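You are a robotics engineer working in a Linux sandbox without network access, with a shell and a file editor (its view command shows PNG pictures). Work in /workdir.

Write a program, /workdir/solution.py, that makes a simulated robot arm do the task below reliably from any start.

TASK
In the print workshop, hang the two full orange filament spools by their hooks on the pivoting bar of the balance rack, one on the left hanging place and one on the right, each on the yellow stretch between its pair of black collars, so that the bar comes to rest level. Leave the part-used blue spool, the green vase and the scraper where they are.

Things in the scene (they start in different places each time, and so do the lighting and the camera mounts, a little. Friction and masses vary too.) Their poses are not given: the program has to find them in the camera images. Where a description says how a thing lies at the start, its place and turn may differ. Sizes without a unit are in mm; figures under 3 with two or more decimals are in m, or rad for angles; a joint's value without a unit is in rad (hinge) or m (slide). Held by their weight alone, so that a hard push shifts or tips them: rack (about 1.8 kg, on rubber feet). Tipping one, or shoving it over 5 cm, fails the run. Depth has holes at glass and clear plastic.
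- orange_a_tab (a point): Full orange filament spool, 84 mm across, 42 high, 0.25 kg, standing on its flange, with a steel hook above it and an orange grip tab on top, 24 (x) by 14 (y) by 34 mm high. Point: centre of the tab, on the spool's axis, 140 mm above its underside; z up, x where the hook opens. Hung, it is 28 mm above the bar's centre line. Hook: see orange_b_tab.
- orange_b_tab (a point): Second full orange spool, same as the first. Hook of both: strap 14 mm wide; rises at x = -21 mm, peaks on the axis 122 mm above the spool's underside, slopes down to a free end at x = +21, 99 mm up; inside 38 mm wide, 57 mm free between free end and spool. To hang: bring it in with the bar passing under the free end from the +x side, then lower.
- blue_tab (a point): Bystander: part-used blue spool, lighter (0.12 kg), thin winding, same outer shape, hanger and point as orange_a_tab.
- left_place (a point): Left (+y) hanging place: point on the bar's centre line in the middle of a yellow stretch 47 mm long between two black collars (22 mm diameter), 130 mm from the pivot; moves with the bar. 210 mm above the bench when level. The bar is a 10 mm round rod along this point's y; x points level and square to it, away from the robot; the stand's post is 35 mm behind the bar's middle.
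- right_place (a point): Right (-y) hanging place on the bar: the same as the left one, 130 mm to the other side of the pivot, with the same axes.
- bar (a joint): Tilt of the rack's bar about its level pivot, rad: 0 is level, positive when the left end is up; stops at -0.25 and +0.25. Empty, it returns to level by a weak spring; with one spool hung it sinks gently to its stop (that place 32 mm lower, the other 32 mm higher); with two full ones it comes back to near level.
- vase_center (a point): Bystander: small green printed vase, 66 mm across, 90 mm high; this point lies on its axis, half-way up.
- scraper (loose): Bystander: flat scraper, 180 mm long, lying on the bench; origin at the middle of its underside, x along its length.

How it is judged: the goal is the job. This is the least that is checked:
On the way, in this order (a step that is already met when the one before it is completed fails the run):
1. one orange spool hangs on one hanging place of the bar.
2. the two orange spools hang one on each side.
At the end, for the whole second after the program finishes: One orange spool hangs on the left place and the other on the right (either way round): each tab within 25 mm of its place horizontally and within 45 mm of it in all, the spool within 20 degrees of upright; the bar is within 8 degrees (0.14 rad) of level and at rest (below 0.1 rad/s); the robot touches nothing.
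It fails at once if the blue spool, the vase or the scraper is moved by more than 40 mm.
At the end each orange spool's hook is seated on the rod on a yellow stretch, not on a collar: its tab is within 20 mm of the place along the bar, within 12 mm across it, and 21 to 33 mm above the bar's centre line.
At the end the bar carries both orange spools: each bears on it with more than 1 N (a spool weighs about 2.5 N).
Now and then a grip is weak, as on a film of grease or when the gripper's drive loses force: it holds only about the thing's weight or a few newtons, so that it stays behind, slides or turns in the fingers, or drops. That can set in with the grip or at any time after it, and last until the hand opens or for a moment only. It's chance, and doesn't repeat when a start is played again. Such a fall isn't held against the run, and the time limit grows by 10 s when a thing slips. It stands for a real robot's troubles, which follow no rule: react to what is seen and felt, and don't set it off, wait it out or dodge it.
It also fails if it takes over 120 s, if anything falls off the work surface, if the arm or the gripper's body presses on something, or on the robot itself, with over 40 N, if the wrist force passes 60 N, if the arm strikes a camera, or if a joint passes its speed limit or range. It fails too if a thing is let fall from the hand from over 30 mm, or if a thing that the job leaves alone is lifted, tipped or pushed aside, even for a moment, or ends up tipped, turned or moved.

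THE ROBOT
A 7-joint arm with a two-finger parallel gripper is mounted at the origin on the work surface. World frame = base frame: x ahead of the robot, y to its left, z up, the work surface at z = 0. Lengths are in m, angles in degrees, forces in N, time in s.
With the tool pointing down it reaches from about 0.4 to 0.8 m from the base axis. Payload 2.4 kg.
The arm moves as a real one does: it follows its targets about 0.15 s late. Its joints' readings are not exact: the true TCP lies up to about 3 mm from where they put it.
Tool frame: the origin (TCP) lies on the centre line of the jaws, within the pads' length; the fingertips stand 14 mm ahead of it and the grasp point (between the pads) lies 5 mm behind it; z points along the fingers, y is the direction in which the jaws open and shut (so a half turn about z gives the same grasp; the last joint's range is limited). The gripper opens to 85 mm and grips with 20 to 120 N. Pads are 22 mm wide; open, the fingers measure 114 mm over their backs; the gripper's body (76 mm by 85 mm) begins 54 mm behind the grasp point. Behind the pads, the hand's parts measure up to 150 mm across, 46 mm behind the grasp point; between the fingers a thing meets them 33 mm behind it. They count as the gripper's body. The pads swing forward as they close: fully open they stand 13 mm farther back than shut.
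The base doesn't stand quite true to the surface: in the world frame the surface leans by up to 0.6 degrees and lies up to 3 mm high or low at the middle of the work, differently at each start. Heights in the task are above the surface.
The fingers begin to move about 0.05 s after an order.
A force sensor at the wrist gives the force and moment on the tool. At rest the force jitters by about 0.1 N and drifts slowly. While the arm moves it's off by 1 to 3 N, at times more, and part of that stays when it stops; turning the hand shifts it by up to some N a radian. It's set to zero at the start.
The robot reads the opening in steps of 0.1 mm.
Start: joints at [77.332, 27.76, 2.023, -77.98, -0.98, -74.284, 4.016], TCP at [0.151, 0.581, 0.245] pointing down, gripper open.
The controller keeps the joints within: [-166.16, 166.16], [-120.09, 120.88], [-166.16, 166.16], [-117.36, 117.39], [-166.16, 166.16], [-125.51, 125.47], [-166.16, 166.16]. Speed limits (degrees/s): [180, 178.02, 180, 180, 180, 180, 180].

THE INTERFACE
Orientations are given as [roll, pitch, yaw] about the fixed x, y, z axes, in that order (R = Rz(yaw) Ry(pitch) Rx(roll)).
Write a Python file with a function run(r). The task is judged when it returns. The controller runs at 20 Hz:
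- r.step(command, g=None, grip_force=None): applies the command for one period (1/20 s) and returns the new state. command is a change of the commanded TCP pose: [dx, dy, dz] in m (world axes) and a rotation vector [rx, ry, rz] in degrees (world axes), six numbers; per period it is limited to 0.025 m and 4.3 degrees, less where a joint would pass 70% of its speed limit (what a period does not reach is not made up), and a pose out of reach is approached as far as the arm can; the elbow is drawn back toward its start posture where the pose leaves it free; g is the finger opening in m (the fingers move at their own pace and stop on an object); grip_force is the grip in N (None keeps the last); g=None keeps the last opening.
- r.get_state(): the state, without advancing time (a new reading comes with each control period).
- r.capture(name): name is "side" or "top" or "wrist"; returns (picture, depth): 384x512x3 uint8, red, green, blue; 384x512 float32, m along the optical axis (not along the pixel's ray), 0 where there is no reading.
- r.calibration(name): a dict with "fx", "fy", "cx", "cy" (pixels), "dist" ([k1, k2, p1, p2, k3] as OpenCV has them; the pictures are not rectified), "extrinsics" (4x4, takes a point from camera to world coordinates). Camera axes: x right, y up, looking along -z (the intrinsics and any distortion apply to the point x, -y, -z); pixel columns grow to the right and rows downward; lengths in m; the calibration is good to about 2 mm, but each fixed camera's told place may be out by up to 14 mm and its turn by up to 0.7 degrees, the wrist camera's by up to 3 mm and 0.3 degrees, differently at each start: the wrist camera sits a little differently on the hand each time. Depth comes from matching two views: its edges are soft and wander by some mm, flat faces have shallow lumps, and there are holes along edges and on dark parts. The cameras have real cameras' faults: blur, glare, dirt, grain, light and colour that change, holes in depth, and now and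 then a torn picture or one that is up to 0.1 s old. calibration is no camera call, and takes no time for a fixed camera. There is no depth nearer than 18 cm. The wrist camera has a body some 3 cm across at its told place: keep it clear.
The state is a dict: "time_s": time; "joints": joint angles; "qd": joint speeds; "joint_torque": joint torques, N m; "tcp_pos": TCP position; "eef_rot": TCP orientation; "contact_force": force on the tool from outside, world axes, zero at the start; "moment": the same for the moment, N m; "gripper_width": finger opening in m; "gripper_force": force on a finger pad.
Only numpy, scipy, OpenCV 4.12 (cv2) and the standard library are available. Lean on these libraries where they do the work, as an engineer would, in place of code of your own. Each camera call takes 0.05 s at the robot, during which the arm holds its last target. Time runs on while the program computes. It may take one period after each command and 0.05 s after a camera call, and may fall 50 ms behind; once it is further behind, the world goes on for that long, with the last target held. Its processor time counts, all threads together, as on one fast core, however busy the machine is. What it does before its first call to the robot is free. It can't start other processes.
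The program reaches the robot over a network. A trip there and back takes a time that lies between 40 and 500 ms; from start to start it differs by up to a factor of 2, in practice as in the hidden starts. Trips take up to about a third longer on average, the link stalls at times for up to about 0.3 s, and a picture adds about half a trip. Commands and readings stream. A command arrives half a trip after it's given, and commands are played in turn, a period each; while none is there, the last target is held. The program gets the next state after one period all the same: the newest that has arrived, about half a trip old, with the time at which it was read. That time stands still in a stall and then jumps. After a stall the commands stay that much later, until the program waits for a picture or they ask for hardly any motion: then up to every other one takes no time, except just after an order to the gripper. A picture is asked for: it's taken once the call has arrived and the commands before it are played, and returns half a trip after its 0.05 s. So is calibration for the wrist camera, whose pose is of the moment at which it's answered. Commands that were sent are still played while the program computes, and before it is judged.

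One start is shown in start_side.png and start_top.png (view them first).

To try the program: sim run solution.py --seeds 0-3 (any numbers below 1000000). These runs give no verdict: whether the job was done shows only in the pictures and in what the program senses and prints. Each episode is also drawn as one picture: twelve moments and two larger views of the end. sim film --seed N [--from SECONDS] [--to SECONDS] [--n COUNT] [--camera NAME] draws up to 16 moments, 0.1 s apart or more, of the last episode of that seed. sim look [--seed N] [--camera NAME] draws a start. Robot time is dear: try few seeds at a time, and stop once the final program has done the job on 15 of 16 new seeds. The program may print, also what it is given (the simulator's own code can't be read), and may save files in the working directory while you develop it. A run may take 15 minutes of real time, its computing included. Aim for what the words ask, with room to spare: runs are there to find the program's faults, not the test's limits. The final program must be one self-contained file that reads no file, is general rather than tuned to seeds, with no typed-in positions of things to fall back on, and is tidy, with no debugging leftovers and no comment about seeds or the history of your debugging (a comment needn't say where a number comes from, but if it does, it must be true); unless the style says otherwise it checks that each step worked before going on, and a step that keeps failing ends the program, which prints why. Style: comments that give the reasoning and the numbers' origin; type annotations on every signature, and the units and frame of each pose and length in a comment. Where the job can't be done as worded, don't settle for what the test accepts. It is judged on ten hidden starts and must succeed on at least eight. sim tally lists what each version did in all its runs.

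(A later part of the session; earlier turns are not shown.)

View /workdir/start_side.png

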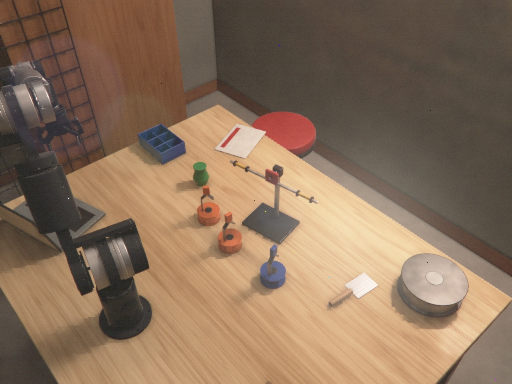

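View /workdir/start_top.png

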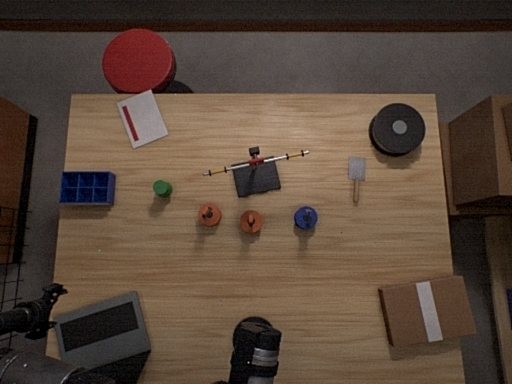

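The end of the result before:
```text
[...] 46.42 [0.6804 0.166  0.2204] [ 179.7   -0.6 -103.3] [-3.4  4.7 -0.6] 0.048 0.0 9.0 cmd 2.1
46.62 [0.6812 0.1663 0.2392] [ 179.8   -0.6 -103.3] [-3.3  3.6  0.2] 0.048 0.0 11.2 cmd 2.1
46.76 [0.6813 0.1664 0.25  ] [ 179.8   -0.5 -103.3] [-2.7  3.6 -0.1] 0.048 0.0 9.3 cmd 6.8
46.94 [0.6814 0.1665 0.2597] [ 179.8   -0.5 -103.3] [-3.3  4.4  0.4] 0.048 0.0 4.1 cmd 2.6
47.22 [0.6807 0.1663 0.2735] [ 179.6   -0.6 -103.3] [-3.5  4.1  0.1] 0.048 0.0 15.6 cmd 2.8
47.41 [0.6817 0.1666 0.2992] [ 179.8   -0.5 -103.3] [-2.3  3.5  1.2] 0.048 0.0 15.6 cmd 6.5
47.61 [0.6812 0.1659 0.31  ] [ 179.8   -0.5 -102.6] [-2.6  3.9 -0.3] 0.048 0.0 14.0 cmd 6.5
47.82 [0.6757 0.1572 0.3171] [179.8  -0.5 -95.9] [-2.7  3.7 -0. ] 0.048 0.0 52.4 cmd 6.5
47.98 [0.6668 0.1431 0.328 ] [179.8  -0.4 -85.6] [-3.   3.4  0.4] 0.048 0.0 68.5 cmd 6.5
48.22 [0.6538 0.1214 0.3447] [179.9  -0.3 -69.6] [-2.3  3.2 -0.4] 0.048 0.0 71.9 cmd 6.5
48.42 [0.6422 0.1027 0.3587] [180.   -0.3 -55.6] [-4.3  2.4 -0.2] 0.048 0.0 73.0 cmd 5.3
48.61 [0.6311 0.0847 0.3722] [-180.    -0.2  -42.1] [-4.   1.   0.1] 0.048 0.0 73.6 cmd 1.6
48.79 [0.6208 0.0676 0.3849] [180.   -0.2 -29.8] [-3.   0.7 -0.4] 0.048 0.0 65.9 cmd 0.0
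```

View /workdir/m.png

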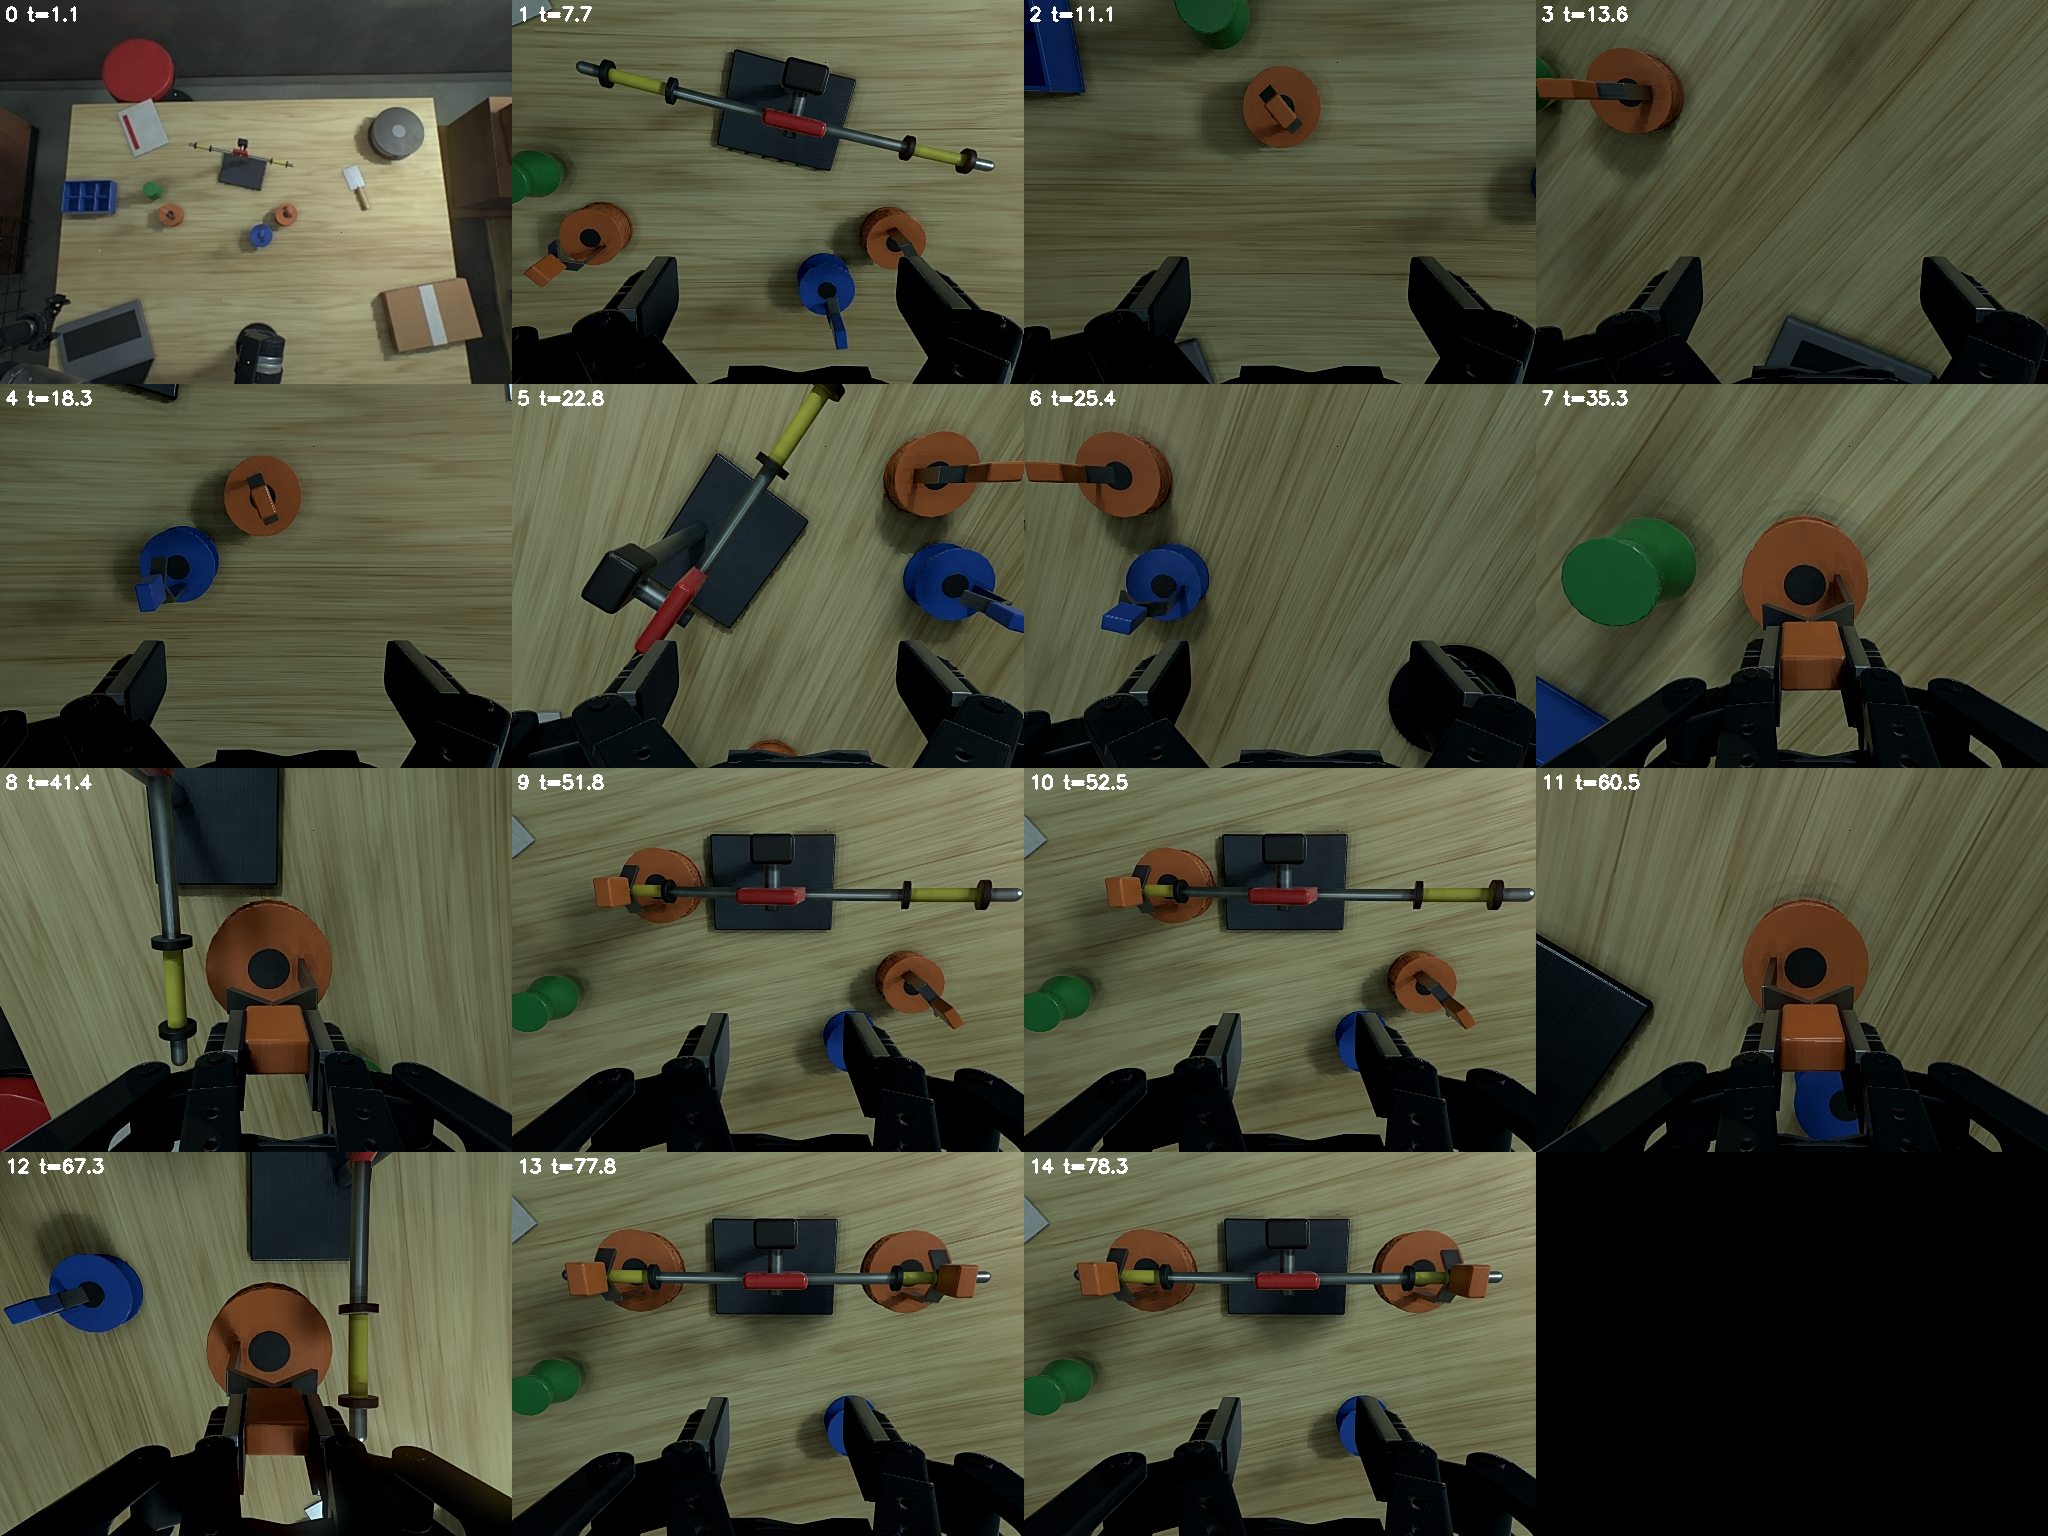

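```bash
cd /workdir; cat > load.py <<'E'
import pickle
from solution import *
np.set_printoptions(precision=4,suppress=True,linewidth=200)
def views(seed):
    o=pickle.load(open(f'd/s{seed}.pkl','rb'));T=lambda s:pose(s['tcp_pos'],*np.radians(s['eef_rot']))
    M=np.linalg.inv(T(o['s0']))@o['cal']['extrinsics']
    return [View(*im,o['top'],o['top']['extrinsics']) if n=='top' else View(*im,o['cal'],T(s)@M) for n,im,s in o['caps']]
E
python3 - <<'E'
from load import *
V=views(1)
ims=[]
for k,foot,yaw in ((3,[0.476,0.317,0],40),(5,[0.467,-0.115,0.001],22),(6,[0.467,-0.115,0.001],22)):
  for h in (0,180):
    sp=pose(foot,yaw=np.radians(yaw+h));view=V[k]
    y, z = np.meshgrid(np.linspace(-0.004, 0.004, 3), np.linspace(0.058, 0.094, 7))
    riser = transform(sp, np.dstack([np.full_like(y, RISER_X), y, z]))
    b=(np.linalg.norm(view.sample(view.cloud, riser) - view.camera[:3, 3], axis=2)- np.linalg.norm(riser - view.camera[:3, 3], axis=2))
    print(k,h,(b.T*1000).round(0).tolist())
  print(fit_flange(V[k],pose(foot))[:3,3])
E
python3 trace.py 1 67 73 3; sim film --seed 1 --from 44.6 --to 48 --n 12 --camera wrist
```

```text
3 0 [[3.0, 6.0, 5.0, 2.0, -1.0, -2.0, -2.0], [1.0, 2.0, 4.0, 1.0, -2.0, -0.0, 0.0], [5.0, 8.0, 10.0, 7.0, 4.0, 2.0, 1.0]]
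3 180 [[-57.0, -59.0, -63.0, -64.0, -65.0, -62.0, -63.0], [-64.0, -60.0, -62.0, -64.0, -67.0, -66.0, -63.0], [-60.0, -59.0, -63.0, -64.0, -65.0, -65.0, -61.0]]
[0.4767 0.317  0.0008]
5 0 [[-81.0, -79.0, -80.0, -81.0, -81.0, -78.0, -73.0], [-81.0, -83.0, -79.0, -77.0, -77.0, -77.0, -71.0], [-66.0, -73.0, -62.0, -60.0, -63.0, nan, -25.0]]
5 180 [[-11.0, -11.0, -12.0, -11.0, -10.0, -6.0, 8.0], [-14.0, -13.0, -11.0, -13.0, -14.0, -12.0, -9.0], [-15.0, -16.0, -19.0, -16.0, -16.0, -11.0, -9.0]]
[ 0.4704 -0.1151  0.0009]
6 0 [[17.0, 23.0, 28.0, 33.0, 41.0, 49.0, 53.0], [17.0, 24.0, 29.0, 36.0, 41.0, 48.0, 54.0], [16.0, 23.0, 30.0, 35.0, 43.0, 51.0, 55.0]]
6 180 [[-60.0, -57.0, -56.0, -63.0, -63.0, -61.0, -62.0], [-63.0, -60.0, -65.0, -64.0, -65.0, -64.0, -63.0], [-63.0, -60.0, -65.0, -62.0, -63.0, -62.0, -62.0]]
[ 0.4687 -0.1159  0.001 ]
67.40 [ 0.5708 -0.0834  0.3115] [180.    0.   76.9] [ 0.1  0.4 -2.4] 0.0229 59.8 0.1 cmd 0.5
67.56 [ 0.5708 -0.0835  0.3116] [180.    0.   76.9] [ 0.2  0.3 -2.3] 0.0229 59.8 0.3 cmd 1.5
67.68 [ 0.5708 -0.0835  0.3116] [180.    0.   76.9] [ 0.   0.3 -2.4] 0.0229 59.8 0.1 cmd 3.0
67.83 [ 0.5707 -0.0835  0.3115] [-180.   -0.   77.] [ 0.4  0.4 -2.2] 0.0229 59.8 1.6 cmd 3.7
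68.02 [ 0.5724 -0.0848  0.3116] [179.9  -0.3  77. ] [-0.2  0.6 -2.4] 0.0229 59.8 5.1 cmd 3.7
68.14 [ 0.5764 -0.0874  0.3114] [179.9  -0.5  77. ] [ 0.3  0.2 -2.2] 0.0229 59.8 7.1 cmd 2.9
68.32 [ 0.586  -0.0917  0.3113] [179.9  -0.7  76.8] [ 0.1 -0.2 -2.7] 0.0229 59.8 14.1 cmd 1.3
68.47 [ 0.5969 -0.0941  0.311 ] [179.9  -0.7  76.8] [ 0.4  0.4 -2.7] 0.0229 59.8 14.7 cmd 0.3
68.62 [ 0.6074 -0.0963  0.3109] [179.9  -0.7  76.9] [ 0.2  0.3 -2.3] 0.0229 59.8 12.8 cmd 1.1
68.77 [ 0.6144 -0.0979  0.3108] [179.9  -0.7  76.9] [ 0.1 -0.  -2. ] 0.0229 59.8 6.9 cmd 2.0
68.91 [ 0.6169 -0.0985  0.3108] [179.9  -0.7  76.9] [-0.  -0.1 -2.3] 0.0229 59.8 1.1 cmd 2.0
69.06 [ 0.6173 -0.0986  0.3103] [179.9  -0.7  76.9] [-0.1 -0.  -2.3] 0.0229 59.8 2.7 cmd 2.0
69.18 [ 0.6178 -0.0993  0.3075] [179.8  -0.6  76.9] [ 0.1  0.2 -2. ] 0.0229 59.8 4.4 cmd 2.0
69.35 [ 0.6173 -0.099   0.3003] [179.9  -0.6  76.9] [-0.6 -0.2 -1.9] 0.0229 59.8 5.3 cmd 2.0
69.52 [ 0.6174 -0.0986  0.2935] [179.9  -0.6  76.9] [-0.1  0.5 -2.5] 0.0229 59.8 5.4 cmd 2.0
69.67 [ 0.6174 -0.0985  0.2875] [179.9  -0.6  76.9] [ 0.1  0.1 -2.1] 0.0229 59.8 5.3 cmd 2.0
69.80 [ 0.6174 -0.0985  0.2821] [179.9  -0.7  76.9] [-0.1  0.3 -2.4] 0.0229 59.8 5.3 cmd 2.0
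69.89 [ 0.6174 -0.0986  0.2784] [179.9  -0.7  76.9] [-0.2  0.4 -2.5] 0.0229 59.8 5.1 cmd 2.0
70.12 [ 0.6178 -0.099   0.2699] [179.8  -0.7  76.9] [ 1.9 -0.5 -0. ] 0.0229 59.9 5.0 cmd 2.0
70.23 [ 0.6176 -0.0992  0.2651] [179.8  -0.7  76.9] [ 2.1 -0.3  0.1] 0.0229 60.0 5.0 cmd 1.7
70.42 [ 0.6175 -0.0992  0.2581] [179.8  -0.7  76.9] [ 2.2 -0.5  0.1] 0.0229 60.0 4.5 cmd 0.8
70.54 [ 0.6175 -0.0989  0.2536] [179.8  -0.7  76.9] [ 2.8 -0.9  0.1] 0.0229 60.1 5.1 cmd 0.0
70.71 [ 0.6176 -0.0984  0.247 ] [179.8  -0.7  76.9] [ 2.7 -0.8 -0.3] 0.0229 60.1 4.6 cmd 0.0
70.86 [ 0.6176 -0.0979  0.2422] [179.9  -0.7  76.9] [ 3.2 -1.  -0.1] 0.0229 60.1 2.8 cmd 0.0
71.02 [ 0.6176 -0.0975  0.24  ] [179.9  -0.7  76.9] [ 3.3 -0.9  0. ] 0.0229 60.1 0.8 cmd 0.0
71.17 [ 0.6176 -0.0975  0.2397] [179.9  -0.7  76.9] [ 3.2 -1.   0.1] 0.0229 60.1 0.5 cmd 0.0
71.28 [ 0.6176 -0.0975  0.2396] [179.9  -0.7  76.9] [ 3.2 -0.9  0.2] 0.0229 60.1 0.4 cmd 0.0
71.45 [ 0.6176 -0.0975  0.2395] [179.9  -0.7  76.9] [ 3.6 -0.8  0.1] 0.0229 60.1 0.4 cmd 0.0
71.62 [ 0.6172 -0.0972  0.2392] [180.   -0.7  76.9] [0.3 0.2 0. ] 0.0448 0.0 0.4 cmd 0.0
71.76 [ 0.6171 -0.0973  0.2392] [180.   -0.7  76.9] [0.4 0.1 0.1] 0.048 0.0 0.4 cmd 0.0
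71.87 [ 0.6171 -0.0973  0.2391] [180.   -0.7  76.9] [0.4 0.2 0.1] 0.048 0.0 0.3 cmd 2.1
72.05 [ 0.617  -0.0974  0.2391] [180.   -0.6  76.9] [0.4 0.2 0. ] 0.048 0.0 0.3 cmd 4.3
72.21 [ 0.617  -0.0974  0.239 ] [180.   -0.6  76.9] [0.3 0.2 0. ] 0.048 0.0 0.5 cmd 5.0
72.32 [ 0.6175 -0.0975  0.2397] [179.9  -0.7  76.9] [ 0.4  0.  -0.1] 0.048 0.0 1.8 cmd 3.6
72.49 [ 0.6173 -0.0976  0.2454] [-180.    -0.6   76.9] [-0.3  0.3  0.2] 0.048 0.0 7.9 cmd 1.4
72.66 [ 0.6174 -0.0978  0.2604] [179.9  -0.6  76.9] [ 0.8  0.1 -0.2] 0.048 0.0 12.0 cmd 2.1
72.82 [ 0.6178 -0.0972  0.276 ] [179.8  -0.7  77. ] [-0.   0.4  0.8] 0.048 0.0 10.5 cmd 2.9
72.97 [ 0.6177 -0.0976  0.2856] [179.8  -0.7  76.9] [ 0.3 -0.2  0.3] 0.048 0.0 5.7 cmd 2.9
picture: /workdir/pics/part_0_1.png
```

View /workdir/pics/part_0_1.png

```bash
cd /workdir; python3 - <<'E'
import pickle,numpy as np
o=pickle.load(open('d/s1.pkl','rb'))
F=np.array([s['contact_force'] for c,s in o['log']]);t=[s['time_s'] for c,s in o['log']]
d=np.linalg.norm(np.diff(F,axis=0),axis=1)
for i in np.argsort(-d)[:6]: print(t[i],F[i].round(1),F[i+1].round(1),o['log'][i][1]['gripper_width'])
E
```

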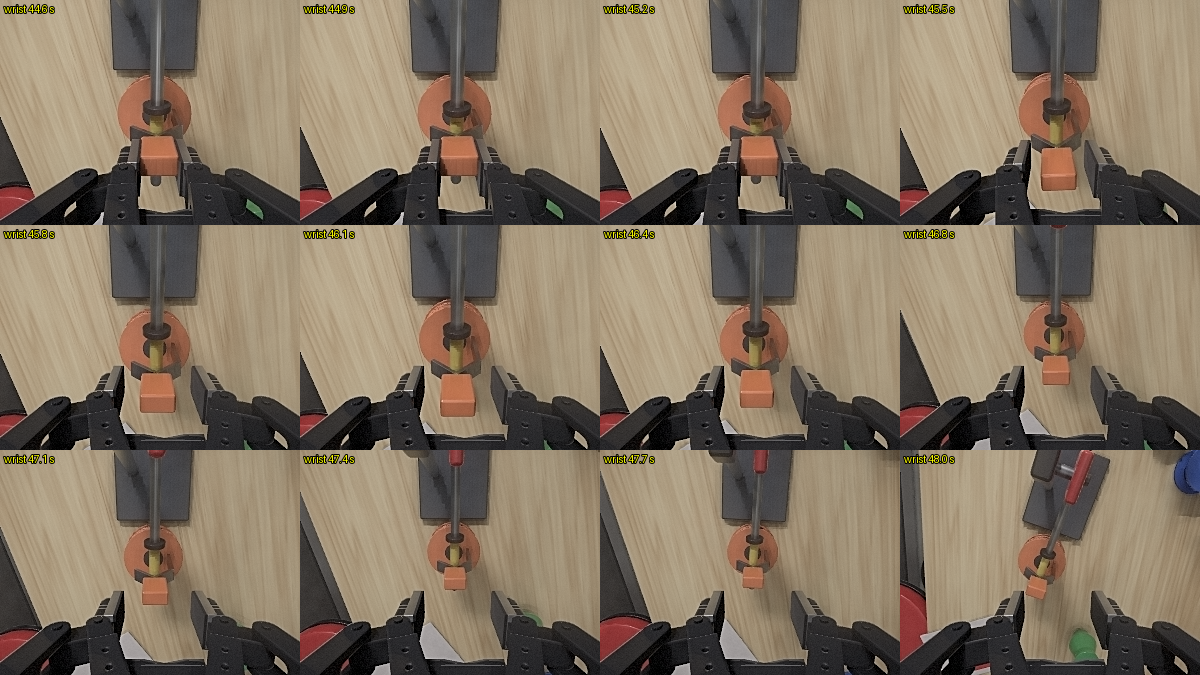

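```text
59.2417 [-3.   3.1  9.7] [-2.7  2.4  1. ] 0.02294
58.5083 [-4.1  2.9  0.2] [-0.9  2.9  5.8] 0.029748
58.5583 [-0.9  2.9  5.8] [-2.6  3.5  9.9] 0.02294
59.3083 [-2.7  2.4  1. ] [-3.8  3.  -2.3] 0.02294
69.8917 [-0.2  0.4 -2.5] [ 1.6  0.1 -0.1] 0.02294
71.45 [ 3.6 -0.8  0.1] [0.8 0.2 0. ] 0.02294
```

```bash
cd /workdir; python3 - <<'E'
s=open('solution.py').read()
def rep(a,b,n=1):
    global s
    assert s.count(a)>=1,a
    s=s.replace(a,b)
def between(a,b,new):
    global s
    i=s.index(a);j=s.index(b,i) if b else len(s);s=s[:i]+new+s[j:]
rep("FAST, CARRY, SLOW = 0.30, 0.16, 0.05","FAST, CARRY, SLOW = 0.35, 0.18, 0.05")
rep("TURN_RATE_DEG = 70.0","TURN_RATE_DEG = 78.0")
rep("MAX_ATTEMPTS = 8            # grips in all; two do when nothing goes wrong","MAX_ATTEMPTS = 10           # two do when nothing goes wrong")
rep('''class Dropped(Failure):
    """The spool has left the fingers."""


''','')
rep("raise Dropped(","raise Failure(")
rep("BUMP_FORCE = 15.0           # well over","BUMP_FORCE = 12.0           # rise in force: well over")
rep("the sensor's error in motion, well under the 40 N limit","the sensor's error, well under the 40 N limit")
rep('''np.linspace(0.058, 0.094, 19))''','''np.linspace(0.070, 0.094, 13))''')
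rep('''    return float(np.mean(np.abs(beyond) < 0.010) - np.mean(beyond > 0.014))''',
'''    # Through air the flange lies 30 mm or more beyond; what hides the far end is over 50 mm nearer.
    return float(np.mean((beyond > -0.030) & (beyond < 0.017)) - np.mean(beyond > 0.023))''')
rep('''def rack_points(view: View, low: float, high: float) -> Array:
    """World points between two heights (m) above the bench."""
    plane, _ = view.bench()
    height = view.points[:, 2] - view.points[:, :2] @ plane[:2] - plane[2]
    return view.points[(height > low) & (height < high) & in_work_area(view.points)]
''','''def find_clutter(view: View) -> Array:
    """World points, 10 mm apart, on whatever is not bare bench: raised, or grey like the scraper's blade."""
    plane, bench_colour = view.bench()
    height = view.cloud[..., 2] - plane_z(plane, view.cloud)
    grey = tint(view.colour, "blue") - tint(bench_colour, "blue") > 0.06
    mask = (height < 0.05) & ((height > 0.007) | grey)
    mask = ndimage.binary_opening(mask, np.ones((5, 5)))   # depth's soft edges make thin false strips
    return np.unique(view.cloud[mask].round(2) * (1, 1, 0), axis=0)


def rack_points(view: View, low: float, high: float) -> Array:
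    """World points between two heights (m) above the bench."""
    height = view.points[:, 2] - plane_z(view.bench()[0], view.points)
    return view.points[(height > low) & (height < high) & in_work_area(view.points)]
''')
rep("grid[..., :2] @ plane[:2] + plane[2] + top","plane_z(plane, grid) + top")
rep('''@dataclass(frozen=True)
class Rack:''','''def plane_z(plane: Array, points: Array) -> Array:
    """Height (m) of a plane from fit_plane under points (..., 3)."""
    return points[..., :2] @ plane[:2] + plane[2]


@dataclass(frozen=True)
class Rack:''')
rep('''    def bench(self)''','''    def shows(self, centre: Array, half: float) -> bool:
        """Whether there is depth for most of a level square round a world point (m)."""
        return bool(np.isfinite(self.sample(self.cloud, level_grid(centre, half, half / 4))).mean() > 0.8)

    def bench(self)''')
rep("def route(obstacles: Array, avoid: list[Array],","def route(obstacles: Array, avoid: Array,")
rep("over a point in avoid (world)","over a point in avoid (k, 3; world)")
between("    gap = clearance(obstacles[obstacles[:, 2] > spool[2, 3] - 0.05]","    ends = [",'''    high_enough = obstacles[:, 2] + obstacles[:, 3] > spool[2, 3] - 0.008
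    gap = clearance(obstacles[high_enough], tool, width, spool, shifts)
    over = KDTree(avoid[:, :2]).query(nodes[:, :2])[0]
    cost = 1 + 30 * np.clip(1 - gap / 0.045, 0, 1) ** 2 + 20 * np.clip(1 - over / 0.13, 0, 1)
''')
rep("from scipy.spatial.transform","from scipy.spatial import KDTree\nfrom scipy.spatial.transform")
rep('''        force = np.array(self.state["contact_force"])
''','''        force = np.linalg.norm(self.state["contact_force"])
''')
rep('''np.linalg.norm(self.state["contact_force"] - force) > BUMP_FORCE''','''np.linalg.norm(self.state["contact_force"]) > force + BUMP_FORCE''')
between('''        for _ in range(50):
            self.step(self.target)
            error =''','''        self.target = self.tool   # the con''','''        for _ in range(50):
            before, then = self.tool, self.state["time_s"]
            self.step(self.target)
            error = pose_gap(self.tool, self.target)
            if error < 0.004 and self.state["time_s"] > then and pose_gap(self.tool, before) < 0.0005:
                return
''')
rep("if error > 0.008:","if error > 0.010:")
rep('''class Arm:''','''def pose_gap(a: Array, b: Array) -> float:
    """How far apart two poses are (m), counting their turn as seen 0.15 m away."""
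    return float(np.linalg.norm(a[:3, 3] - b[:3, 3])
                 + 0.15 * Rotation.from_matrix(a[:3, :3] @ b[:3, :3].T).magnitude())


class Arm:''')
rep('''while it is in the jaws
''','''while it is in the jaws
        self.trail: list[Array] = []              # commanded poses since the jaws last closed
''')
rep('''        self.target = target
''','''        self.target = target
        self.trail.append(target)
''')
rep('''        self.held_width = width
''','''        self.held_width, self.trail = width, [self.target]
''')
rep('''        self.move([tool], FAST)

    def open''','''        self.move([tool], FAST, settle)

    def open''')
rep("def travel(self, tool: Array)","def travel(self, tool: Array, settle: bool = True)")
between("class Job:",None,'''class Job:
    """What is known of the scene, and the steps of the job."""

    def __init__(self, arm: Arm) -> None:
        self.arm = arm
        self.home = arm.tool                      # from here the arm hides nothing from the top camera
        self.bench = np.zeros(3)                  # its plane (see fit_plane; world)
        self.rack = Rack(np.eye(4))
        self.rack_known = False                   # False once the hand may have changed the bar's load
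        self.bystanders: dict[str, Array] = {}    # foot points (world) by colour
        self.standing: list[Array] = []           # foot points (world) of the waiting orange spools
        self.hung: dict[int, Array] = {}          # tab centres (world) by side
        self.last_seen = np.zeros(3)              # where the spool being worked on was last (world)
        self.hold = np.eye(4)                     # the held spool's pose, tool frame

    def log(self, message: str) -> None:
        """Print a line of progress."""
        print(f"[{self.arm.state['time_s']:5.1f} s] {message}")

    # ---- looking

    def survey(self) -> None:
        """Find everything roughly with the top camera, and the rack exactly with the wrist camera."""
        top = self.arm.look_top()
        found = {name: find_discs(top, name, (0.55, 0), 0.5, count)
                 for name, count in (("orange", 2), ("blue", 1), ("green", 1))}
        if sum(map(len, found.values())) < 4:
            raise Failure("the top camera does not show three spools and the vase")
        rough = find_pivot(top)
        view = self.arm.look_from(rough[:2] + (0.025, 0), OVERVIEW_Z)
        self.bench, self.rack, self.rack_known = view.bench()[0], find_rack(view), True
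        # The top camera's error, up to 30 mm, is nearly the same shift all over the bench.
        error = find_pivot(view) - rough
        self.bystanders = {name: self.on_bench(found[name][0] + error) for name in ("blue", "green")}
        self.standing = [self.on_bench(foot + error) for foot in found["orange"]]
        self.refine(view)

    def on_bench(self, point: Array) -> Array:
        """The point of the bench under a point (world)."""
        return np.r_[point[:2], plane_z(self.bench, point)]

    def refine(self, view: View) -> None:
        """Correct the places of the standing things that a wrist picture shows."""
        def corrected(name: str, foot: Array) -> Array:
            """The thing's foot point (world) as seen now, or else as it was."""
            found = view.shows(foot + (0, 0, 0.05), 0.05) and find_discs(view, name, foot, 0.03)
            return found[0] if found else foot

        self.bystanders = {name: corrected(name, foot) for name, foot in self.bystanders.items()}
        self.standing = [corrected("orange", foot) for foot in self.standing]

    def measure_spool(self, foot: Array) -> tuple[Array, View]:
        """Pose (world), up to a half turn, of the orange spool near a point, and the picture used."""
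        x, y, _ = transform(np.linalg.inv(self.rack.frame), foot)
        under_bar = abs(x) < 0.04 and abs(y) < ROD_HALF + 0.02   # then look past the rod
        station = transform(self.rack.frame, (x + under_bar * np.copysign(0.09, x), y, 0))
        view = self.arm.look_from(station, TRAVEL_Z)
        self.refine(view)
        found = find_discs(view, "orange", foot, 0.05)
        if not found:
            raise Failure("no orange spool stands where one was expected")
        spool = fit_flange(view, pose(found[0]))
        if lean(spool) < 0.06:   # within the fit's error and the bench's slope
            spool = pose(spool[:3, 3])
        return spool @ pose(yaw=fit_hook_axis(view, spool)), view

    def find_opening(self, spool: Array) -> Array:
        """The spool's pose (world), or that turned half round, whichever has x where the hook opens.

        From above the hook's two ends look alike. From an angle, the near end either shows the
        riser or lets the camera see through.
        """
        options = [spool, spool @ pose(yaw=np.pi)]
        # The hand is turned square to the hook, as the picture is widest and free of fingers that way.
        yaw = heading(min((grasp.tool(spool) for grasp in HANGING_GRASPS), key=turn_needed))
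        stations = sorted((transform(option, (0.15, 0, 0)) for option in options),
                          key=lambda point: abs(np.linalg.norm(point) - 0.50))   # mid-reach first
        vote = 0.0
        for station in stations:
            view = self.arm.look_from(station, TRAVEL_Z, yaw)
            vote += riser_evidence(view, options[0]) - riser_evidence(view, options[1])
            if abs(vote) > 0.4:
                spool = options[0 if vote > 0 else 1]
                self.log(f"spool at {spool[:3, 3].round(3)}, opening toward "
                         f"{np.degrees(heading(spool)):.0f} deg (certainty {abs(vote):.1f})")
                return spool
        raise Failure("cannot tell which way the hook opens")

    def inspect(self) -> None:
        """Measure the bar's tilt and what hangs on it, once the bar has stopped moving."""
        over = transform(self.rack.frame, (0.025, 0, 0))
        view = self.arm.look_from(over, OVERVIEW_Z, heading(self.rack.frame))
        self.rack = fit_bar(view, self.rack, whole=True)
        for _ in range(8):
            tilt = self.rack.tilt
            if abs(tilt) > TILT_STOP - 0.015:   # it lies on its stop
                break
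            view = self.arm.look()
            self.rack = fit_bar(view, self.rack, whole=True)
            if abs(self.rack.tilt - tilt) < 0.006:   # under 0.02 rad/s if the pictures are 0.3 s apart
                break
        self.hung, self.rack_known = find_hung_tabs(view, self.rack), True
        self.log(f"bar tilt {self.rack.tilt:+.3f} rad" + "".join(
            f"; {SIDE_NAMES[side]} tab {(self.tab_offset(side) * 1000).round(1)} mm" for side in self.hung))

    def tab_offset(self, side: int) -> Array:
        """A hung spool's tab from its place (m, bar frame): across, outward along the rod, and above."""
        x, y, z = transform(np.linalg.inv(self.rack.bar), self.hung[side])
        return np.array([x, side * y - PLACE_Y, z])

    def seated(self, side: int) -> bool:
        """Whether that side's hook sits on the rod between the collars."""
        # The strap has 17 mm of play each way, and on a tilted rod it leans a few mm more.
        # On a collar the tab would stand 6 mm or more above its 28 mm.
        across, along, above = self.tab_offset(side)
        return abs(across) < 0.010 and abs(along) < 0.020 + 0.02 * abs(self.rack.tilt) and above < 0.0325

    def find_lost_spool(self) -> Array:
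        """Foot point (world) of a spool that is neither on the bar nor known to stand on the bench."""
        def strangers(view: View, centre: Any, half: float) -> list[Array]:
            """Orange spools in view other than the known one."""
            return [foot for foot in find_discs(view, "orange", centre, half, 2)
                    if all(np.linalg.norm(foot - known) > 0.06 for known in self.standing)]

        found = strangers(self.arm.look_from(self.last_seen[:2] + (0.04, 0), 0.35), self.last_seen, 0.2)
        if not found:
            self.arm.travel(at_height(self.home, TRAVEL_Z))
            found = strangers(self.arm.look_top(), (0.55, 0), 0.5)
        if not found:
            raise Failure("the lost spool is not standing anywhere in view")
        return found[0]

    # ---- choosing

    def obstacles(self) -> Array:
        """Spheres round everything except the spool being worked on."""
        feet = [*self.standing, self.bystanders["blue"],
                *(tab - (0, 0, TAB_CENTRE) for tab in self.hung.values())]
        return np.vstack([rack_obstacle(self.rack), vase_obstacle(self.bystanders["green"]),
                          *map(spool_obstacle, feet)])

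    def place_room(self, rack: Rack, side: int, last_tilt: float, others: list[Array]) -> float:
        """Least gap (m) from a spool being hung on a side to the bystanders and spools at others (world)."""
        things = np.vstack([vase_obstacle(self.bystanders["green"]),
                            *map(spool_obstacle, [self.bystanders["blue"], *others])])
        y = side * PLACE_Y
        poses = [rack.spool_at(y, ENTRY_Z, short) for short in np.linspace(0, STAND_OFF, 4)]
        poses += [replace(rack, tilt=tilt).spool_at(y, SEAT_Z) for tilt in (rack.tilt, last_tilt)]
        return min(clearance(things, HANGING_GRASPS[0].tool(spool), TAB_LENGTH, spool)[0] for spool in poses)

    def choose(self) -> tuple[int, int]:
        """Which standing spool (its index) to take next, and to which side."""
        plans = []
        for index, side in product(range(len(self.standing)), {LEFT, RIGHT} - set(self.hung)):
            others = self.standing[:index] + self.standing[index + 1:]
            if self.hung:
                room = self.place_room(self.rack, side, 0.0, others)
            else:   # the first spool sinks to the stop, which lifts the other place out of harm's way
                sunk = replace(self.rack, tilt=-side * TILT_STOP)
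                room = min(self.place_room(self.rack, side, sunk.tilt, others),
                           self.place_room(sunk, -side, 0.0, []))
            place, opposite = transform(self.rack.bar, [(0, side * PLACE_Y, 0), (0, -side * PLACE_Y, 0)])
            # A spool left standing near the first one's place would be hard to get at later.
            crowding = sum(max(0.0, 0.17 - np.linalg.norm((foot - place)[:2])) for foot in others)
            distance = (np.linalg.norm(self.standing[index] - place)
                        + sum(np.linalg.norm(foot - opposite) for foot in others))
            # Room comes first, then crowding, then the length of the way.
            plans.append((100 * min(room, GOOD_CLEARANCE) - 5 * crowding - distance, room, index, side))
        _, room, index, side = max(plans)
        self.log(f"next: the {SIDE_NAMES[side]} place, with {room * 1000:.0f} mm of room")
        if room < 0.001:
            raise Failure("a spool would touch a bystander at its place")
        return index, side

    def hanging_grasp(self, spool: Array) -> Optional[Grasp]:
        """The better hanging grasp for a standing spool (world pose); None if neither has room."""
        obstacles = self.obstacles()
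        # A rising flange cannot hit what stands beside it, so only higher things count for the lift.
        higher = obstacles[obstacles[:, 2] > spool[2, 3] + 0.06]
        lift = sweep((0, 0, BAR_HEIGHT + PLACE_Y * abs(self.rack.tilt) - ENTRY_Z))
        usable = [grasp for grasp in HANGING_GRASPS
                  if min(grasp.room(spool, obstacles),
                         clearance(higher, grasp.tool(spool), grasp.width, spool, lift).min())
                  > 1.5 * MIN_CLEARANCE]
        return min(usable, key=lambda grasp: turn_needed(grasp.tool(spool)), default=None)

    # ---- handling

    def grip(self, spool: Array, grasp: Grasp) -> None:
        """Close the hand on the tab of the spool at a pose (world)."""
        high, before, tool = grasp.approach(spool)
        self.arm.open(grasp.opening, wait=False)
        self.arm.travel(high, settle=False)
        self.arm.move([before], CARRY, settle=False)
        self.arm.move([tool], 1.5 * SLOW)
        self.arm.close(grasp.width)
        self.hold = np.linalg.inv(tool) @ spool

    def let_go(self) -> None:
        """Open the hand, no wider than need be, and draw it back along the fingers, then up."""
        self.arm.open(min(0.085, self.arm.state["gripper_width"] + JAW_SPARE))
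        back = self.arm.target @ pose((0, 0, -0.045))
        self.arm.move([back], 2 * SLOW, settle=False)
        self.arm.move([at_height(back, max(TRAVEL_Z, back[2, 3]))], FAST, settle=False)

    def move_spool(self, poses: list[Array], speed: float, settle: bool = True) -> None:
        """Move the held spool through poses (world) at a speed (m/s)."""
        self.arm.move([spool @ np.linalg.inv(self.hold) for spool in poses], speed, settle)

    def check_hold(self, view: View) -> float:
        """Measure how the spool sits in the hand; returns how far (m) it has slipped since last time."""
        seen = np.linalg.inv(self.arm.tool) @ fit_flange(view, self.arm.tool @ self.hold)
        change, self.hold = np.linalg.inv(self.hold) @ seen, seen
        # Sideways it differs by the camera's error anyway, so only sliding and turning count.
        return float(abs(change[2, 3]) + FLANGE_RADIUS * lean(change))

    def carry(self, goals: Array, turn: float = 0.0, clutter: Array = np.zeros((0, 3))) -> None:
        """Carry the held spool level to one of goals (m, 2; world), turning it (rad) on the way."""
        tool, spool = self.arm.target, self.arm.target @ self.hold
        avoid = np.vstack([*self.bystanders.values(), *self.standing, self.rack.frame[:3, 3], clutter])
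        shifts = route(self.obstacles(), avoid, tool, spool, self.arm.state["gripper_width"], goals)
        self.move_spool([moved(spool, shift) @ pose(yaw=turn * (k + 1) / len(shifts))
                         for k, shift in enumerate(shifts)], CARRY)

    def set_down(self, ground: float) -> None:
        """Lower the held spool to 1 mm over the ground (world height, m) and let go."""
        spool = self.arm.target @ self.hold
        gap = spool[2, 3] - FLANGE_RADIUS * np.sin(lean(spool)) - ground - 0.001
        self.arm.move([moved(self.arm.target, (0, 0, -max(gap, 0)))], SLOW)
        self.last_seen = spool[:3, 3]
        self.let_go()

    def fetch(self, spool: Array, view: View) -> None:
        """Bring a spool (world pose) that stands too near the bar into the open that the view shows."""
        obstacles = self.obstacles()
        lifted = pose(self.on_bench(spool[:3, 3]) + (0, 0, LOW_LIFT), yaw=heading(spool))
        rooms = {grasp: min(grasp.room(spool, obstacles), GOOD_CLEARANCE,
                            clearance(obstacles, grasp.tool(lifted), grasp.width)[0])
                 for grasp in FETCHING_GRASPS}
        # Lean and turn only as far as they buy room: 1 mm for each 10 degrees of lean.
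        grasp = max(rooms, key=lambda g: rooms[g] - 0.006 * abs(g.pitch) - 0.001 * turn_needed(g.tool(spool)))
        self.log(f"fetching the spool at {spool[:3, 3].round(3)}, hand leaning "
                 f"{np.degrees(grasp.pitch):.0f} deg, with {rooms[grasp] * 1000:.0f} mm of room")
        if rooms[grasp] < MIN_CLEARANCE:
            raise Failure("the hand has no room to grip the spool")
        clutter = find_clutter(view)
        clutter = clutter[np.linalg.norm((clutter - spool[:3, 3])[:, :2], axis=1) > 0.065]
        spots = self.free_spots(lifted, grasp, view, clutter)
        self.grip(spool, grasp)
        self.move_spool([lifted], SLOW, settle=False)
        self.carry(spots, clutter=clutter)
        foot = self.on_bench((self.arm.target @ self.hold)[:3, 3])
        self.set_down(foot[2])
        self.standing.append(foot)

    def free_spots(self, spool: Array, grasp: Grasp, view: View, clutter: Array) -> Array:
        """Points (n, 2; world) in view where a spool held like this can be left, and taken for hanging."""
        obstacles = self.obstacles()
        high = obstacles[obstacles[:, 2] > 0.17]
        spots = level_grid(spool[:3, 3], 0.24, 0.02).reshape(-1, 3)
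        # The knuckles reach 72 mm from the spool's axis, but only high up; the flange reaches 42 mm.
        spots = spots[(KDTree(high[:, :2]).query(spots[:, :2])[0] > 0.105)
                      & (KDTree(np.r_[obstacles[:, :2], clutter[:, :2]]).query(spots[:, :2])[0] > 0.07)
                      & reachable(HANGING_GRASPS[0].tool(spool), spots - spool[:3, 3] - (0, 0, 0.04))]
        spots = spots[np.argsort(np.linalg.norm(spots - spool[:3, 3], axis=1))]
        free = (spot[:2] for spot in spots if view.shows(self.on_bench(spot), 0.04)
                and grasp.room(moved(spool, self.on_bench(spot) - spool[:3, 3]), obstacles) > GOOD_CLEARANCE)
        nearest = np.array(list(islice(free, 40)))
        if not len(nearest):
            raise Failure("there is no free spot to set the spool down")
        return nearest

    def hang(self, spool: Array, side: int, grasp: Grasp) -> None:
        """Take a standing spool (world pose) to a side of the bar and hang it there."""
        self.grip(spool, grasp)
        self.move_spool([pose(spool[:3, 3] + (0, 0, LOW_LIFT), yaw=heading(spool))], 1.5 * SLOW)
        slip = self.check_hold(self.arm.look())
        self.log(f"lifted, slip {slip * 1000:.1f} mm")
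        if slip > 0.005:
            self.set_down(spool[2, 3])
            raise Failure("the spool slid in the fingers, so it was set down again")

        y = self.target_y(side)
        waiting = self.rack.spool_at(y, ENTRY_Z, STAND_OFF)
        self.move_spool([at_height(self.arm.target @ self.hold, waiting[2, 3])], CARRY, settle=False)
        self.carry(waiting[None, :2, 3], heading(grasp.tool(waiting)) - heading(self.arm.target))

        self.rack_known = False
        view = self.arm.look()
        slip = self.check_hold(view)
        rack = fit_bar(view, self.rack, whole=False)
        self.log(f"at the bar, slip {slip * 1000:.1f} mm, place corrected by "
                 f"{((rack.frame - self.rack.frame)[:3, 3] * 1000).round(1)} mm")
        self.move_spool([rack.spool_at(y, ENTRY_Z, STAND_OFF), rack.spool_at(y, ENTRY_Z)],
                        1.5 * SLOW, settle=False)
        self.seat(rack, y)

    def target_y(self, side: int) -> float:
        """Where to hang on a side (m, bar frame): as far out as the other spool, to balance it.

        The first spool tends to slide to its outer collar. 10 mm keeps the strap 6 mm off the collar.
        """
        outward = self.tab_offset(-side)[1] if -side in self.hung else 0.0
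        return side * (PLACE_Y + float(np.clip(outward, -0.010, 0.010)))

    def seat(self, rack: Rack, y: float) -> None:
        """Lower the held spool's hook onto the rod at y (m, bar frame) and let go.

        The hand follows the place down until the bar is as it will stay, so that nothing falls:
        level against a second spool, or else just short of the stop, so as not to press on that.
        """
        side = int(np.sign(y))
        last_tilt = 0.0 if -side in self.hung else -side * (TILT_STOP - 0.035)
        self.move_spool([replace(rack, tilt=tilt).spool_at(y, SEAT_Z)
                         for tilt in np.linspace(rack.tilt, last_tilt, 4)], SLOW)
        self.let_go()

    def rehang(self, side: int) -> None:
        """Lift a hanging spool off the rod and seat it again where it belongs."""
        self.log(f"seating the {SIDE_NAMES[side]} spool again")
        spool = pose(self.hung[side] - (0, 0, TAB_CENTRE), yaw=heading(self.rack.frame))
        y = self.target_y(side)
        self.rack_known = False
        self.grip(spool, min(HANGING_GRASPS, key=lambda grasp: turn_needed(grasp.tool(spool))))
        # Relieved of this spool, the bar follows it up: to level, or to the stop if one hangs opposite.
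        rack = replace(self.rack, tilt=side * TILT_STOP if -side in self.hung else 0.0)
        clear = rack.spool_at(y, SEAT_Z - 0.022)   # high enough for the hook to pass over a collar
        self.move_spool([at_height(spool, clear[2, 3])], SLOW)
        self.arm.wait(0.5)
        self.move_spool([clear], SLOW, settle=False)
        self.seat(rack, y)

    def free_hand(self) -> None:
        """After a failed step, take a spool still in the hand back the way it came, and stand clear."""
        self.last_seen = self.arm.tool[:3, 3]
        if self.arm.held_width:
            # It may have slid, so stop 20 mm high: short of pressing it down, and a harmless fall.
            start = self.arm.trail[0]
            way_back = [tool for tool in self.arm.trail[::-1] if tool[2, 3] > start[2, 3] + 0.02]
            try:
                self.arm.move([*way_back, moved(start, (0, 0, 0.02))], CARRY)
                self.check_hold(self.arm.look())
                self.arm.move([moved(self.arm.target, (0, 0, -self.spare_height()))], SLOW)
            except Failure as failure:
                self.log(f"trouble on the way back: {failure}")
                if self.arm.held_width and pose_gap(self.arm.target, start) > 0.025:
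                    raise
            self.last_seen = self.arm.tool[:3, 3]
        if self.arm.target[2, 3] < TRAVEL_Z or self.arm.state["gripper_width"] < 0.03:
            self.let_go()

    # ---- the whole job

    def act(self) -> bool:
        """Do the next thing that the scene calls for; False if there is nothing left to do."""
        if not self.bystanders:
            self.survey()
        if not self.rack_known:
            self.inspect()
        if len(self.hung) + len(self.standing) < 2:
            self.standing.append(self.find_lost_spool())
        askew = [side for side in self.hung if not self.seated(side)]
        if askew:
            self.rehang(askew[0])
        elif len(self.hung) < 2:
            index, side = self.choose()
            spool, view = self.measure_spool(self.standing.pop(index))
            if self.hanging_grasp(spool) is None:
                self.fetch(spool, view)
            else:
                spool = self.find_opening(spool)
                self.hang(spool, side, self.hanging_grasp(spool))
        elif abs(self.rack.tilt) > 0.09:   # two thirds of the 0.14 rad that counts as level
            self.rehang(max(self.hung, key=lambda side: abs(self.tab_offset(side)[1])))
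        else:
            return False
        return True

    def work(self) -> None:
        """Act until the job is seen to be done."""
        for _ in range(MAX_ATTEMPTS):
            try:
                if not self.act():
                    self.log("done: both spools hang and the bar is level")
                    return
            except Failure as failure:
                self.log(f"trouble: {failure}")
                self.free_hand()
        raise Failure(f"not done after {MAX_ATTEMPTS} attempts")


def run(r: Any) -> None:
    """Do the job with the robot r, or print why it cannot be done."""
    try:
        Job(Arm(r)).work()
    except Failure as failure:
        print(f"Stopped: {failure}")
''')
between("    def free_hand(self)","    # ---- the whole job",'''    def free_hand(self) -> None:
        """After a failed step, take a spool still in the hand back the way it came, and stand clear."""
        if self.arm.held_width:
            # It may have slid, so stop 20 mm high: short of pressing it down, and a harmless fall.
            end = moved(self.arm.trail[0], (0, 0, 0.02))
            try:
                self.arm.move([*(tool for tool in self.arm.trail[::-1] if tool[2, 3] > end[2, 3]), end], CARRY)
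            except Failure:
                if self.arm.held_width:
                    raise
        if self.arm.target[2, 3] < TRAVEL_Z - 0.005 or self.arm.state["gripper_width"] < 0.03:
            self.last_seen = self.arm.tool[:3, 3]
            self.let_go()

''')
rep("""            spool, view = self.measure_spool(self.standing.pop(index))
""","""            self.last_seen = self.standing.pop(index)
            spool, view = self.measure_spool(self.last_seen)
""")
rep("from itertools import product","from itertools import islice, product")
rep("LEFT, RIGHT = 1, -1         # the sign of a place's y","LEFT, RIGHT = 1, -1         # the sign of a place's y\nSIDE_NAMES = {LEFT: \"left\", RIGHT: \"right\"}")
rep("GRIP_FORCE = 60.0","OVERVIEW_Z = 0.40           # TCP height from which the whole bar fits in the wrist picture\nLOW_LIFT = 0.025            # clears the rack's base, and is still a harmless fall\nGRIP_FORCE = 60.0")
rep('''def rack_obstacle''','''def vase_obstacle(foot: Array) -> Array:
    """Spheres round the vase."""
    return rings(foot, [(0.035, 0.03), (0.035, 0.06), (0.035, 0.09)])


def rack_obstacle''')
between("def fit_hook_axis","    hook = local",'''def fit_hook_axis(view: View, spool: Array) -> float:
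    """The hook's direction (rad, up to a half turn) about the axis of a spool (world pose), from above."""
    local = transform(np.linalg.inv(spool), view.points)
''')
open('solution.py','w').write(s)
E
bash go.sh 2,3,27,36
```

```text
seed 2: ran (54.57 s, 0.83 s of it while the program computed)
  peaks (forces smoothed over 0.04 s; joint_speed as a share of its limit): {'wrist_N': 4.45, 'joint_speed': 0.48}
  printed:
    [  5.1 s] next: the right place, with 108 mm of room
    [ 11.3 s] spool at [ 0.481  0.092 -0.001], opening toward 39 deg (certainty 1.1)
    [ 16.7 s] lifted, slip 0.9 mm
    [ 20.4 s] at the bar, slip 0.0 mm, place corrected by [-0.2  5.1 -0.8] mm
    [ 27.9 s] bar tilt +0.255 rad; right tab [ 0.2 -0.8 27.1] mm
    [ 27.9 s] next: the left place, with 109 mm of room
    [ 35.8 s] spool at [ 0.423  0.224 -0.   ], opening toward 18 deg (certainty 0.9)
    [ 41.7 s] lifted, slip 0.9 mm
    [ 45.4 s] at the bar, slip 0.2 mm, place corrected by [ 2.6 -0.9  1.4] mm
    [ 53.1 s] bar tilt +0.051 rad; left tab [ 1.1 -4.3 26.1] mm; right tab [ 0.   3.8 26.9] mm
    [ 53.1 s] done: both spools hang and the bar is level
    KEY 2086125242
seed 3: ran (51.99 s, 0.98 s of it while the program computed)
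  peaks (forces smoothed over 0.04 s; joint_speed as a share of its limit): {'wrist_N': 9.71, 'joint_speed': 0.53}
  printed:
    [  5.5 s] next: the left place, with 11 mm of room
    [ 10.4 s] spool at [ 0.549  0.145 -0.002], opening toward 20 deg (certainty 1.0)
    [ 16.4 s] lifted, slip 0.7 mm
    [ 19.8 s] at the bar, slip 0.4 mm, place corrected by [0.1 1.6 0. ] mm
    [ 27.7 s] bar tilt -0.241 rad; left tab [ 0.8 -2.  26.7] mm
    [ 27.7 s] next: the right place, with 10 mm of room
    [ 32.1 s] spool at [ 0.469  0.018 -0.002], opening toward -155 deg (certainty 1.0)
    [ 37.9 s] lifted, slip 0.8 mm
    [ 42.2 s] at the bar, slip 0.1 mm, place corrected by [-0.2  0.1  0.1] mm
    [ 50.4 s] bar tilt -0.014 rad; left tab [ 0.5  2.1 26.7] mm; right tab [ 0.4 -3.9 26.5] mm
    [ 50.4 s] done: both spools hang and the bar is level
    KEY 4032497795
seed 27: ran (67.05 s, 1.32 s of it while the program computed)
  peaks (forces smoothed over 0.04 s; joint_speed as a share of its limit): {'wrist_N': 14.19, 'joint_speed': 0.49}
  printed:
    [  5.6 s] next: the right place, with 38 mm of room
    [ 10.4 s] spool at [ 0.43  -0.095 -0.002], opening toward -169 deg (certainty 1.0)
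    [ 16.2 s] lifted, slip 0.9 mm
    [ 21.4 s] at the bar, slip 0.1 mm, place corrected by [ 1.3  2.4 -0.1] mm
    [ 29.2 s] bar tilt +0.250 rad; right tab [ 0.   0.7 26.9] mm
    [ 29.2 s] next: the left place, with 37 mm of room
    [ 31.4 s] fetching the spool at [0.549 0.171 0.001], hand leaning 15 deg, with 20 mm of room
    [ 41.2 s] next: the left place, with 37 mm of room
    [ 46.0 s] spool at [0.53  0.251 0.001], opening toward -171 deg (certainty 0.7)
    [ 52.0 s] lifted, slip 0.3 mm
    [ 56.9 s] at the bar, slip 0.1 mm, place corrected by [-3.5  2.1  0.4] mm
    [ 65.5 s] bar tilt +0.032 rad; left tab [ 0.2 -1.7 27. ] mm; right tab [-0.1  3.5 26.5] mm
    [ 65.5 s] done: both spools hang and the bar is level
    KEY 4086103686
seed 36: ran (74.22 s, 1.35 s of it while the program computed)
  peaks (forces smoothed over 0.04 s; joint_speed as a share of its limit): {'wrist_N': 10.95, 'joint_speed': 0.5}
  printed:
    [  5.0 s] next: the left place, with 124 mm of room
    [  9.1 s] spool at [ 0.529  0.191 -0.001], opening toward 49 deg (certainty 1.0)
    [ 14.6 s] lifted, slip 25.1 mm
    [ 16.9 s] trouble: the spool slid in the fingers, so it was set down again
    [ 18.6 s] next: the left place, with 124 mm of room
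    [ 22.0 s] spool at [0.529 0.19  0.   ], opening toward 47 deg (certainty 1.0)
    [ 27.4 s] lifted, slip 25.7 mm
    [ 29.8 s] trouble: the spool slid in the fingers, so it was set down again
    [ 31.6 s] next: the left place, with 124 mm of room
    [ 35.3 s] spool at [ 0.527  0.19  -0.001], opening toward 44 deg (certainty 0.9)
    [ 40.7 s] lifted, slip 0.3 mm
    [ 43.9 s] at the bar, slip 0.1 mm, place corrected by [-3.1  2.7 -0.7] mm
    [ 51.3 s] bar tilt -0.253 rad; left tab [ 0.3 10.3 26.5] mm
    [ 51.3 s] next: the right place, with 123 mm of room
    [ 55.2 s] spool at [ 0.561 -0.249  0.   ], opening toward -38 deg (certainty 1.0)
    [ 60.5 s] lifted, slip 1.1 mm
    [ 64.9 s] at the bar, slip 0.2 mm, place corrected by [ 0.4  2.3 -0.2] mm
    [ 72.7 s] bar tilt -0.010 rad; left tab [-0.2 15.3 26.4] mm; right tab [ 0.1  8.  26.9] mm
    [ 72.7 s] done: both spools hang and the bar is level
    KEY 3994137007
seed 2 drawn, picture: /workdir/pics/film_21_2.png
seed 3 drawn, picture: /workdir/pics/film_21_3.png
seed 27 drawn, picture: /workdir/pics/film_21_27.png
seed 36 drawn, picture: /workdir/pics/film_21_36.png
4 run
```

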